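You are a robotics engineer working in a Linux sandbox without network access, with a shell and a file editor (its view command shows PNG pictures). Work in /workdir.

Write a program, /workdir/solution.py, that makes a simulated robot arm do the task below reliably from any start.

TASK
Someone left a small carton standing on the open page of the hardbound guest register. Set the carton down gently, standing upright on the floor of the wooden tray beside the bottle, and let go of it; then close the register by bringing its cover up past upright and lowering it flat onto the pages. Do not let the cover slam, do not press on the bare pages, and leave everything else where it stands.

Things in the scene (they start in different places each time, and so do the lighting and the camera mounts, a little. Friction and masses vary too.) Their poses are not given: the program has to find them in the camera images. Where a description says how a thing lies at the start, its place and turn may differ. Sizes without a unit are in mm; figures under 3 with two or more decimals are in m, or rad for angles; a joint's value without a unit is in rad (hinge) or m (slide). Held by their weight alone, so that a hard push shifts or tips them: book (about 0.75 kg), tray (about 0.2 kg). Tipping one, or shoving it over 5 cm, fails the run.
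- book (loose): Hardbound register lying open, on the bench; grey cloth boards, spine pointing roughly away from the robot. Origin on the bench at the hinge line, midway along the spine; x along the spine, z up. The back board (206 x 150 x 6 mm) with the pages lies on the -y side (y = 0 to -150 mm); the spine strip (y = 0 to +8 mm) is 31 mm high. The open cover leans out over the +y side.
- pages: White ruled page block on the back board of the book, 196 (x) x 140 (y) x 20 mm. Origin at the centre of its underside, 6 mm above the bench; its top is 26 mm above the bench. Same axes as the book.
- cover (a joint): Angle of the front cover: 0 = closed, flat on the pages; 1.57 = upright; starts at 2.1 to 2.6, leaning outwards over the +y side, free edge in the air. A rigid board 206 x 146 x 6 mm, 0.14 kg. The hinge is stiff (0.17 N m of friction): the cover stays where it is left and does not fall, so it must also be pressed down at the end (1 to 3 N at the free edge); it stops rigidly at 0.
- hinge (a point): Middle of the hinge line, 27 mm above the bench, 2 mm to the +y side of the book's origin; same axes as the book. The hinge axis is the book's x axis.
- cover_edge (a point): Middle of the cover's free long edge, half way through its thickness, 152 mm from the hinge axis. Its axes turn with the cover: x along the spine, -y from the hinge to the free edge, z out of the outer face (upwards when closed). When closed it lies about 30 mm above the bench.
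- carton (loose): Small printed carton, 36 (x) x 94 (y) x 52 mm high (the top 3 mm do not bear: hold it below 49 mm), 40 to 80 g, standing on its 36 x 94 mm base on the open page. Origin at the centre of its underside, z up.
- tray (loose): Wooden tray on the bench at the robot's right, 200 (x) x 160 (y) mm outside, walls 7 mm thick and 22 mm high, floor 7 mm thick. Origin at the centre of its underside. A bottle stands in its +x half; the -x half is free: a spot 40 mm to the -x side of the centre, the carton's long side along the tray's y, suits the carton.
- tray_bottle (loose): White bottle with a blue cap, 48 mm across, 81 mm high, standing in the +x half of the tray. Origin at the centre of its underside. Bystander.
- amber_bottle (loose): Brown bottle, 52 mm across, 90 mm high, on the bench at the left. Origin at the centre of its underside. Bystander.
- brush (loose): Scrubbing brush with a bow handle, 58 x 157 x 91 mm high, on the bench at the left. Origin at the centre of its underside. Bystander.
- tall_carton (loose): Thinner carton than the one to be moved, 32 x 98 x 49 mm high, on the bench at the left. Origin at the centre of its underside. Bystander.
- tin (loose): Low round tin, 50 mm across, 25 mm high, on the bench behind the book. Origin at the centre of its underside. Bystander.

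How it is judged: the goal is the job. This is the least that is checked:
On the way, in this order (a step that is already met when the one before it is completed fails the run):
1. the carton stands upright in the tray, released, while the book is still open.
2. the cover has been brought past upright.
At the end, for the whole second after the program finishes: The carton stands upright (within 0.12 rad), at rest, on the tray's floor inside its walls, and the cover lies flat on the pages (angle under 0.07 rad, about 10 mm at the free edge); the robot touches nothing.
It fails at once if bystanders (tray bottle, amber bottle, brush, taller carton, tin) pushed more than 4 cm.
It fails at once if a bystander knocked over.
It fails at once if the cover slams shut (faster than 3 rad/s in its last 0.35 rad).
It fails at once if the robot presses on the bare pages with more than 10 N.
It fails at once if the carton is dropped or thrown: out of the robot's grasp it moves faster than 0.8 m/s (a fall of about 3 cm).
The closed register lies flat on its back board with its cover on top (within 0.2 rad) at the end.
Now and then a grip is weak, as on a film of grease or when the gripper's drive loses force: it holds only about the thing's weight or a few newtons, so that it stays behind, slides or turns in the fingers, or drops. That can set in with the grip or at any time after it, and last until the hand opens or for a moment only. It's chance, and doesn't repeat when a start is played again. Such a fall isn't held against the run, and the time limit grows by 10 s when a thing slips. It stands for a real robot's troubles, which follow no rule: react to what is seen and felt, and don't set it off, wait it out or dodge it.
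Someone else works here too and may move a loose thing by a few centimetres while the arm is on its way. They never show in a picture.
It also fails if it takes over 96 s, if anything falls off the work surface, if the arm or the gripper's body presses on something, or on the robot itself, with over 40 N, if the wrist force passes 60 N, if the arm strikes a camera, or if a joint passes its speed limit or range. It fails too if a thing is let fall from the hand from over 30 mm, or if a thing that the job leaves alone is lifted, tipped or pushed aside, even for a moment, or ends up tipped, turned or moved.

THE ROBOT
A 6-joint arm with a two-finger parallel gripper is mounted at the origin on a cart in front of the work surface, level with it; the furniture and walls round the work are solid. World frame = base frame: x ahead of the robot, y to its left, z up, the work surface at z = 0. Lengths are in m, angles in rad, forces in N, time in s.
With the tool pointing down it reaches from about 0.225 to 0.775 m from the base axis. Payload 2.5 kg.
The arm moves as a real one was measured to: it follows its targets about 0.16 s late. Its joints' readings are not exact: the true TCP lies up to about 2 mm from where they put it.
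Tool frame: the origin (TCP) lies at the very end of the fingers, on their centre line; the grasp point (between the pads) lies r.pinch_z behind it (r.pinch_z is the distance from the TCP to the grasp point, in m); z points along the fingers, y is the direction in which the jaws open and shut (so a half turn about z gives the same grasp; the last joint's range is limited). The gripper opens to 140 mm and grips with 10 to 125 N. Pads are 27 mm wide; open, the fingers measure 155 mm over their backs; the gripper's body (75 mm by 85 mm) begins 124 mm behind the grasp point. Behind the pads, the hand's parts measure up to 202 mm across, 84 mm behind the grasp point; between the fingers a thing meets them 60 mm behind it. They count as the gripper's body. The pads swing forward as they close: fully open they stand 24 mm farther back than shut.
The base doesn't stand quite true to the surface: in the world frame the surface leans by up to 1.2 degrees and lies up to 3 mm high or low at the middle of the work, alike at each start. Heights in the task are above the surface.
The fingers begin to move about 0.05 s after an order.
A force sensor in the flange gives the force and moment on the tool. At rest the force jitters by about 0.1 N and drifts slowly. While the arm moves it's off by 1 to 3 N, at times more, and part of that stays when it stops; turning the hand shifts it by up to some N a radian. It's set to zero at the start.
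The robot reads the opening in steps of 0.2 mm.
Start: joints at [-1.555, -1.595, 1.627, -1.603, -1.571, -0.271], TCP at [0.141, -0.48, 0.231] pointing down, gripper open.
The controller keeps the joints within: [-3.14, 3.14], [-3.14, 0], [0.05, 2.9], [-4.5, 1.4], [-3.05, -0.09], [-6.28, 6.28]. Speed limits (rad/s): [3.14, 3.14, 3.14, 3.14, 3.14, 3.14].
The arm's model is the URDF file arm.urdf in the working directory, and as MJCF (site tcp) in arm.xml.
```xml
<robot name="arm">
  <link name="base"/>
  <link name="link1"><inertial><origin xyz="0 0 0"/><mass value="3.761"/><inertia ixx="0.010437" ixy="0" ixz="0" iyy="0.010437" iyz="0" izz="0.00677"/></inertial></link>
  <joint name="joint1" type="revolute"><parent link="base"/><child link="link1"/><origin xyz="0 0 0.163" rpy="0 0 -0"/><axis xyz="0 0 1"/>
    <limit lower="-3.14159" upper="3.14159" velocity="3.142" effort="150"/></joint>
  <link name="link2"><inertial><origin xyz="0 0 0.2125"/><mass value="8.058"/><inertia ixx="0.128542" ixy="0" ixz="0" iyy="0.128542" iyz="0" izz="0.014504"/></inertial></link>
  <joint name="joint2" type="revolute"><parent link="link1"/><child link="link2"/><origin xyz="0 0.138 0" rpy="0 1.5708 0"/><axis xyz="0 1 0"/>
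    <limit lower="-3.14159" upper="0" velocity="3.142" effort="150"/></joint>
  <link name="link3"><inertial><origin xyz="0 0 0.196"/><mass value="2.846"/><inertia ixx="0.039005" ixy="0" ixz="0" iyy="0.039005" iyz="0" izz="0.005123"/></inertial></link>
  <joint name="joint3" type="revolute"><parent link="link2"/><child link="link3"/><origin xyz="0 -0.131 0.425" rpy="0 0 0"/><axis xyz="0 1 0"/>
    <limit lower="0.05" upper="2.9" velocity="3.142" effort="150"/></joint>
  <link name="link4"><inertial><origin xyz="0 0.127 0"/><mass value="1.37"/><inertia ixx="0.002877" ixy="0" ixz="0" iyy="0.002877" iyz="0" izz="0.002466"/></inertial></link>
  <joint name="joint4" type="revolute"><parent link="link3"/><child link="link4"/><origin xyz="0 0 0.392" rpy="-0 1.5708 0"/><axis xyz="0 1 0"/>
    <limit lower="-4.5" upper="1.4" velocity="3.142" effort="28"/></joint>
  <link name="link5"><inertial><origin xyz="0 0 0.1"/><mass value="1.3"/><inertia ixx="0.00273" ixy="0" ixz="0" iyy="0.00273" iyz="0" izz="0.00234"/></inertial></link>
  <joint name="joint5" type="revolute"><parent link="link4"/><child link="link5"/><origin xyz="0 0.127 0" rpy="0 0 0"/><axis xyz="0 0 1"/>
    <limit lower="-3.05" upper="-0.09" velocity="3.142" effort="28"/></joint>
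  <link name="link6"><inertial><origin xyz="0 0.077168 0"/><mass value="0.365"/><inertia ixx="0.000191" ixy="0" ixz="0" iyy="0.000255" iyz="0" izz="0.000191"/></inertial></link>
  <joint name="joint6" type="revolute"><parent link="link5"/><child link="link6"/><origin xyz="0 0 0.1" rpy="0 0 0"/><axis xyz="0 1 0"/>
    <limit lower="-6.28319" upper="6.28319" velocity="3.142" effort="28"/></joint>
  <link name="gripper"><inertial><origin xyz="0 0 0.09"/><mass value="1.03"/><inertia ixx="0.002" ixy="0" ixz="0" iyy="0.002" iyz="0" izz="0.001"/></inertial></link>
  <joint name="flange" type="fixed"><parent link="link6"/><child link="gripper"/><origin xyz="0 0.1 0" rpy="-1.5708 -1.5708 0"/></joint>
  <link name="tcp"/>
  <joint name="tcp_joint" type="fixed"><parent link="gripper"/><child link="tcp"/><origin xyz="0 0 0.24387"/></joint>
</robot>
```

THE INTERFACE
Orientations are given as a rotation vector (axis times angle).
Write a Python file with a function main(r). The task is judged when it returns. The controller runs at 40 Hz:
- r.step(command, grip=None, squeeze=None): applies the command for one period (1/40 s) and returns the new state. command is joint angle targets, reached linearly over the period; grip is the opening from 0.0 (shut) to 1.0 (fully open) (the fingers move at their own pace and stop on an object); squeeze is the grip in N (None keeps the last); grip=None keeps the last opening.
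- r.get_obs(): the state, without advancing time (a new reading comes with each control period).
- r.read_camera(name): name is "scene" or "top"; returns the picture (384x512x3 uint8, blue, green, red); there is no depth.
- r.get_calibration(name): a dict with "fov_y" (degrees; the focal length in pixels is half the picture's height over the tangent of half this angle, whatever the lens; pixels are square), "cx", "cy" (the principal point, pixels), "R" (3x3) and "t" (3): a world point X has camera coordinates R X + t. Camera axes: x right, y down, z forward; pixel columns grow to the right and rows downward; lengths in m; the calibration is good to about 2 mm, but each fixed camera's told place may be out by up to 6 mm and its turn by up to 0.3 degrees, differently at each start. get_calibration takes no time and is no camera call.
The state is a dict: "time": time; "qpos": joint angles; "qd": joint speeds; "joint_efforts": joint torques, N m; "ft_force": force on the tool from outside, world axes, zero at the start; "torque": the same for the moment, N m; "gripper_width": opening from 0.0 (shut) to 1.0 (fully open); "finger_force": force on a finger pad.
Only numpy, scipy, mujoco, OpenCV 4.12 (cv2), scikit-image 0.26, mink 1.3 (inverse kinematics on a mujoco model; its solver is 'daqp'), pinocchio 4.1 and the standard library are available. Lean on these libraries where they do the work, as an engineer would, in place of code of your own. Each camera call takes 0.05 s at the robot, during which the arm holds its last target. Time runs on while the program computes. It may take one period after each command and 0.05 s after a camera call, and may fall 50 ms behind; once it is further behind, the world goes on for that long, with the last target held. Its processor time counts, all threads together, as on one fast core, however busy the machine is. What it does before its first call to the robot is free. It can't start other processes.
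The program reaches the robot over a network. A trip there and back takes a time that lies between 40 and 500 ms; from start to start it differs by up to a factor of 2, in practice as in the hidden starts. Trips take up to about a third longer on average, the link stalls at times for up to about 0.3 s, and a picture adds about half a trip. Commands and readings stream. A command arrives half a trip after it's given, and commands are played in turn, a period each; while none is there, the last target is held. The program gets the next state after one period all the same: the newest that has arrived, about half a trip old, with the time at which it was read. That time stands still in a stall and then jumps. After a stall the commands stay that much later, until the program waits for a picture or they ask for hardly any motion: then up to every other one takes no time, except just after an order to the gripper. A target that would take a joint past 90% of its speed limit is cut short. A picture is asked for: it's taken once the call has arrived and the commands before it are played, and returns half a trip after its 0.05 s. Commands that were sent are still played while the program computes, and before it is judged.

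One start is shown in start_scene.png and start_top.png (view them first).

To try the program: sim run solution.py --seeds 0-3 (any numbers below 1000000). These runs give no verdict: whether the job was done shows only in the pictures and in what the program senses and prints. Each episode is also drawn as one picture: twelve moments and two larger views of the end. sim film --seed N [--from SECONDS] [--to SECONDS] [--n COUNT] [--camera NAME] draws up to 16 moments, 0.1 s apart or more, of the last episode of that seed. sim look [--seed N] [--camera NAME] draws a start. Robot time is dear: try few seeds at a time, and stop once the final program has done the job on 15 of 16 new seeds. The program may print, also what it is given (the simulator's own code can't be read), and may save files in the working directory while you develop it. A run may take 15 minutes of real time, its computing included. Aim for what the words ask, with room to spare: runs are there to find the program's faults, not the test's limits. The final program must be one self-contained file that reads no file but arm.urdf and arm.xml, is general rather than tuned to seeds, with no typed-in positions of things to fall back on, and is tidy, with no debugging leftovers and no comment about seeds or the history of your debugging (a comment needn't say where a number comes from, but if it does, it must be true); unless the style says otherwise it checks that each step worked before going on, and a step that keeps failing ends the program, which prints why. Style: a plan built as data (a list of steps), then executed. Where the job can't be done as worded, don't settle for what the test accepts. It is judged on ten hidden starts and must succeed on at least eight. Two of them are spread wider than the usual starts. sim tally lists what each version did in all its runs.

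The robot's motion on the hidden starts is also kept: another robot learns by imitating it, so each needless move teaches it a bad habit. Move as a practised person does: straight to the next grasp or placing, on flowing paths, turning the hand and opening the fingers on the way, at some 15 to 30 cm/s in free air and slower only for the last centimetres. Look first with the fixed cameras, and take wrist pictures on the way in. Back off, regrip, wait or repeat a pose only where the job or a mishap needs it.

View /workdir/start_scene.png

View /workdir/start_top.png

```bash
cd /workdir; ls -la; cat arm.xml; sim --help; sim run --help; sim look --help; sim film --help; nproc
```

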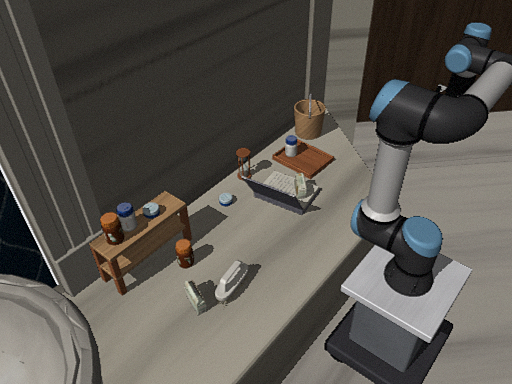

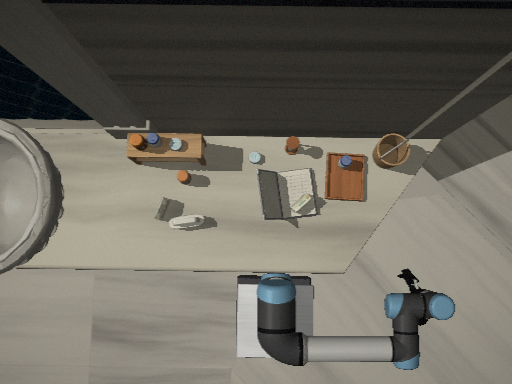

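```text
total 656
drwxr-xr-x  3 agent agent   4096 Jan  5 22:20 .
drwxr-xr-x 23 root  root    4096 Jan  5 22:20 ..
-rw-r--r--  1 agent agent   2854 Jan  1  1970 arm.urdf
-rw-r--r--  1 agent agent   1910 Jan  1  1970 arm.xml
drwxr-xr-x  2 agent agent   4096 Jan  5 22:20 pics
-rw-r--r--  1 agent agent 356392 Jan  1  1970 start_scene.png
-rw-r--r--  1 agent agent 286825 Jan  1  1970 start_top.png
<mujoco model="arm">
  <compiler angle="radian" eulerseq="XYZ"/>
  <worldbody>
    <body name="link1" pos="0 0 0.163" euler="0 0 -0">
      <joint name="joint1" axis="0 0 1" range="-3.14159 3.14159" armature="2.92"/>
      <inertial pos="0 0 0" mass="3.761" fullinertia="0.010437 0.010437 0.00677 0 0 0"/>
      <body name="link2" pos="0 0.138 0" euler="0 1.5708 0">
        <joint name="joint2" axis="0 1 0" range="-3.14159 0" armature="2.93"/>
        <inertial pos="0 0 0.2125" mass="8.058" fullinertia="0.128542 0.128542 0.014504 0 0 0"/>
        <body name="link3" pos="0 -0.131 0.425" euler="0 0 0">
          <joint name="joint3" axis="0 1 0" range="0.05 2.9" armature="2.59"/>
          <inertial pos="0 0 0.196" mass="2.846" fullinertia="0.039005 0.039005 0.005123 0 0 0"/>
          <body name="link4" pos="0 0 0.392" euler="-0 1.5708 0">
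            <joint name="joint4" axis="0 1 0" range="-4.5 1.4" armature="0.304"/>
            <inertial pos="0 0.127 0" mass="1.37" fullinertia="0.002877 0.002877 0.002466 0 0 0"/>
            <body name="link5" pos="0 0.127 0" euler="0 0 0">
              <joint name="joint5" axis="0 0 1" range="-3.05 -0.09" armature="0.299"/>
              <inertial pos="0 0 0.1" mass="1.3" fullinertia="0.00273 0.00273 0.00234 0 0 0"/>
              <body name="link6" pos="0 0 0.1" euler="0 0 0">
                <joint name="joint6" axis="0 1 0" range="-6.28319 6.28319" armature="0.292"/>
                <inertial pos="0 0.077168 0" mass="0.365" fullinertia="0.000191 0.000255 0.000191 0 0 0"/>
                <body name="gripper" pos="0 0.1 0" euler="-1.5708 -1.5708 0">
                  <inertial pos="0 0 0.090" mass="1.03" diaginertia="0.002 0.002 0.001"/>
                  <site name="tcp" pos="0 0 0.24387"/>
                </body>
              </body>
            </body>
          </body>
        </body>
      </body>
    </body>
  </worldbody>
</mujoco>usage: sim [-h] {run,look,film,tally} ...

positional arguments:
  {run,look,film,tally}

options:
  -h, --help            show this help message and exit
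usage: sim run [-h] [--seeds SEEDS] [--film] program

positional arguments:
  program

options:
  -h, --help     show this help message and exit
  --seeds SEEDS
  --film
usage: sim look [-h] [--seed SEED] [--camera CAMERA]

options:
  -h, --help       show this help message and exit
  --seed SEED
  --camera CAMERA
usage: sim film [-h] [--seed SEED] [--from START] [--to STOP] [--n N]
                [--camera CAMERA]

options:
  -h, --help       show this help message and exit
  --seed SEED
  --from START
  --to STOP
  --n N
  --camera CAMERA
4
```

```bash
cd /workdir; mkdir -p data; cat > cap.py <<'E'
import numpy as np, pickle, time, os
def main(r):
    o=r.get_obs(); d={'obs':o}
    for n in ('top','scene'):
        d[n]=r.read_camera(n); d[n+'_cal']=r.get_calibration(n); print(r.get_obs()['time'])
    d['top2']=r.read_camera('top')
    k=len([f for f in os.listdir('data') if f.startswith('cap')])
    pickle.dump(d,open('data/cap_%d.pkl'%int(d['top'].astype(int).sum()),'wb'))
    print(int(d['top'].astype(int).sum()), r.pinch_z,o,d['top_cal'],d['scene_cal'], [a for a in dir(r) if not a.startswith('_')])
E
time sim run cap.py --seeds 0-3; ls data pics; sim look --seed 1; sim tally
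```

```text
seed 0: ran (2.46 s)
  peaks (forces smoothed over 0.04 s; joint_speed as a share of its limit): {'wrist_N': 0.03, 'joint_speed': 0.0}
  printed:
    0.2583
    0.6667
    57158783 0.0188 {'time': 0.0, 'qpos': array([-1.555296, -1.5945  ,  1.6272  , -1.6035  , -1.5708  , -0.271308]), 'qd': array([ 0.00105144, -0.00091402, -0.00322657, -0.00053106, -0.00241641,
            0.00015739]), 'joint_efforts': array([ 3.76669098e-01, -2.26672172e+01, -2.36846960e+01, -2.68070205e+00,
            1.43732032e-02,  1.99471531e-02]), 'ft_force': array([0., 0., 0.]), 'torque': array([-7.60673173e-05, -1.07029146e-03,  6.47430433e-04]), 'finger_force': 0.0, 'gripper_width': 1.0003499999999999} {'fov_y': 42.90329535603061, 'cx': 258.7663224514487, 'cy': 192.5359912301498, 'R': array([[ 0.00268924, -0.9999682 ,  0.00750801],
           [-0.99265078, -0.00357777, -0.12096126],
           [ 0.12098427, -0.00712753, -0.99262883]]), 't': array([0.09334033, 0.55885775, 2.03085916])} {'fov_y': 44.63653480243865, 'cx': 264.81801159502606, 'cy': 193.31976284459674, 'R': array([[-0.78393984, -0.62078278, -0.00818927],
           [-0.40426012,  0.52043187, -0.75214655],
           [ 0.47118158, -0.58632705, -0.658945  ]]), 't': array([0.44459232, 0.25286693, 1.45659892])} ['MotionError', 'get_calibration', 'get_obs', 'pinch_z', 'read_camera', 'step']
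seed 1: ran (2.54 s)
  peaks (forces smoothed over 0.04 s; joint_speed as a share of its limit): {'wrist_N': 0.03, 'joint_speed': 0.0}
  printed:
    0.275
    0.725
    55574267 0.0188 {'time': 0.0, 'qpos': array([-1.555296, -1.5945  ,  1.6272  , -1.6035  , -1.5708  , -0.271296]), 'qd': array([-0.00069109,  0.00031434, -0.00285492,  0.0004128 ,  0.00243251,
            0.00235607]), 'joint_efforts': array([  0.38747648, -22.73256941, -23.66002976,  -2.67330084,
             0.06944524,   0.04642229]), 'ft_force': array([0., 0., 0.]), 'torque': array([0.01240529, 0.00826971, 0.00467445]), 'finger_force': 0.0, 'gripper_width': 1.0003499999999999} {'fov_y': 42.90329535603061, 'cx': 258.7663224514487, 'cy': 192.5359912301498, 'R': array([[-0.01915644, -0.99979064,  0.0071904 ],
           [-0.99431938,  0.01829751, -0.1048531 ],
           [ 0.10469958, -0.00915817, -0.99446173]]), 't': array([0.09003952, 0.52288473, 2.0354666 ])} {'fov_y': 44.63653480243865, 'cx': 264.81801159502606, 'cy': 193.31976284459674, 'R': array([[-0.75798541, -0.65223076,  0.00729139],
           [-0.4335226 ,  0.4954001 , -0.75275288],
           [ 0.48735642, -0.57373668, -0.65826282]]), 't': array([0.48850727, 0.27136934, 1.45128538])} ['MotionError', 'get_calibration', 'get_obs', 'pinch_z', 'read_camera', 'step']
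seed 2: ran (2.76 s)
  peaks (forces smoothed over 0.04 s; joint_speed as a share of its limit): {'wrist_N': 0.04, 'joint_speed': 0.0}
  printed:
    0.3333
    0.7833
    59381284 0.0188 {'time': 0.0, 'qpos': array([-1.555296, -1.5945  ,  1.6272  , -1.6035  , -1.5708  , -0.271296]), 'qd': array([-0.00100533, -0.00125892,  0.00089927,  0.00142684,  0.00121153,
           -0.00169546]), 'joint_efforts': array([ 3.76848134e-01, -2.27764999e+01, -2.36866436e+01, -2.68169557e+00,
            1.88953561e-02, -3.58872356e-02]), 'ft_force': array([0., 0., 0.]), 'torque': array([-0.00019044,  0.00180222,  0.00135904]), 'finger_force': 0.0, 'gripper_width': 1.0003499999999999} {'fov_y': 42.90329535603061, 'cx': 258.7663224514487, 'cy': 192.5359912301498, 'R': array([[-2.92634267e-02, -9.99571734e-01,  1.52420274e-06],
           [-9.92418523e-01,  2.90538275e-02, -1.19420893e-01],
           [ 1.19369704e-01, -3.49617719e-03, -9.92843719e-01]]), 't': array([0.10033821, 0.54187294, 2.0574425 ])} {'fov_y': 44.63653480243865, 'cx': 264.81801159502606, 'cy': 193.31976284459674, 'R': array([[-0.76209697, -0.64733874,  0.01267943],
           [-0.43485693,  0.49724177, -0.75076633],
           [ 0.47969538, -0.57767048, -0.66044618]]), 't': array([0.44842121, 0.27184382, 1.45945216])} ['MotionError', 'get_calibration', 'get_obs', 'pinch_z', 'read_camera', 'step']
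seed 3: ran (2.31 s)
  peaks (forces smoothed over 0.04 s; joint_speed as a share of its limit): {'wrist_N': 0.03, 'joint_speed': 0.0}
  printed:
    0.2333
    0.5667
    56290397 0.0188 {'time': 0.0, 'qpos': array([-1.555296, -1.5945  ,  1.6272  , -1.6035  , -1.5708  , -0.271296]), 'qd': array([-0.0014203 ,  0.00112916, -0.00042737,  0.00192844, -0.00081311,
           -0.00110371]), 'joint_efforts': array([ 3.35136020e-01, -2.28503075e+01, -2.36978712e+01, -2.62578309e+00,
            4.24130171e-02, -7.13472637e-03]), 'ft_force': array([0., 0., 0.]), 'torque': array([-0.00976599,  0.00152962,  0.00744486]), 'finger_force': 0.0, 'gripper_width': 1.0003499999999999} {'fov_y': 42.90329535603061, 'cx': 258.7663224514487, 'cy': 192.5359912301498, 'R': array([[-0.01241706, -0.99991436,  0.00413401],
           [-0.99391796,  0.01188997, -0.10947934],
           [ 0.10942081, -0.00546828, -0.99398048]]), 't': array([0.08644232, 0.53747397, 2.0560801 ])} {'fov_y': 44.63653480243865, 'cx': 264.81801159502606, 'cy': 193.31976284459674, 'R': array([[-0.75019794, -0.66055088,  0.02959048],
           [-0.45156388,  0.47913068, -0.75267779],
           [ 0.48300427, -0.57801931, -0.65772377]]), 't': array([0.45961926, 0.28993912, 1.4622504 ])} ['MotionError', 'get_calibration', 'get_obs', 'pinch_z', 'read_camera', 'step']
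4 run
data:
cap_55574267.pkl
cap_56290397.pkl
cap_57158783.pkl
cap_59381284.pkl

pics:
picture: /workdir/pics/look_1.png
version 1, cap.py: 4 runs, on seeds 0-3; peak wrist force 0 N, highest fall 0 mm, largest shift of a thing to be left alone 0 mm
The program as it stands hasn't run.

real	0m8.225s
user	0m0.038s
sys	0m0.000s
```

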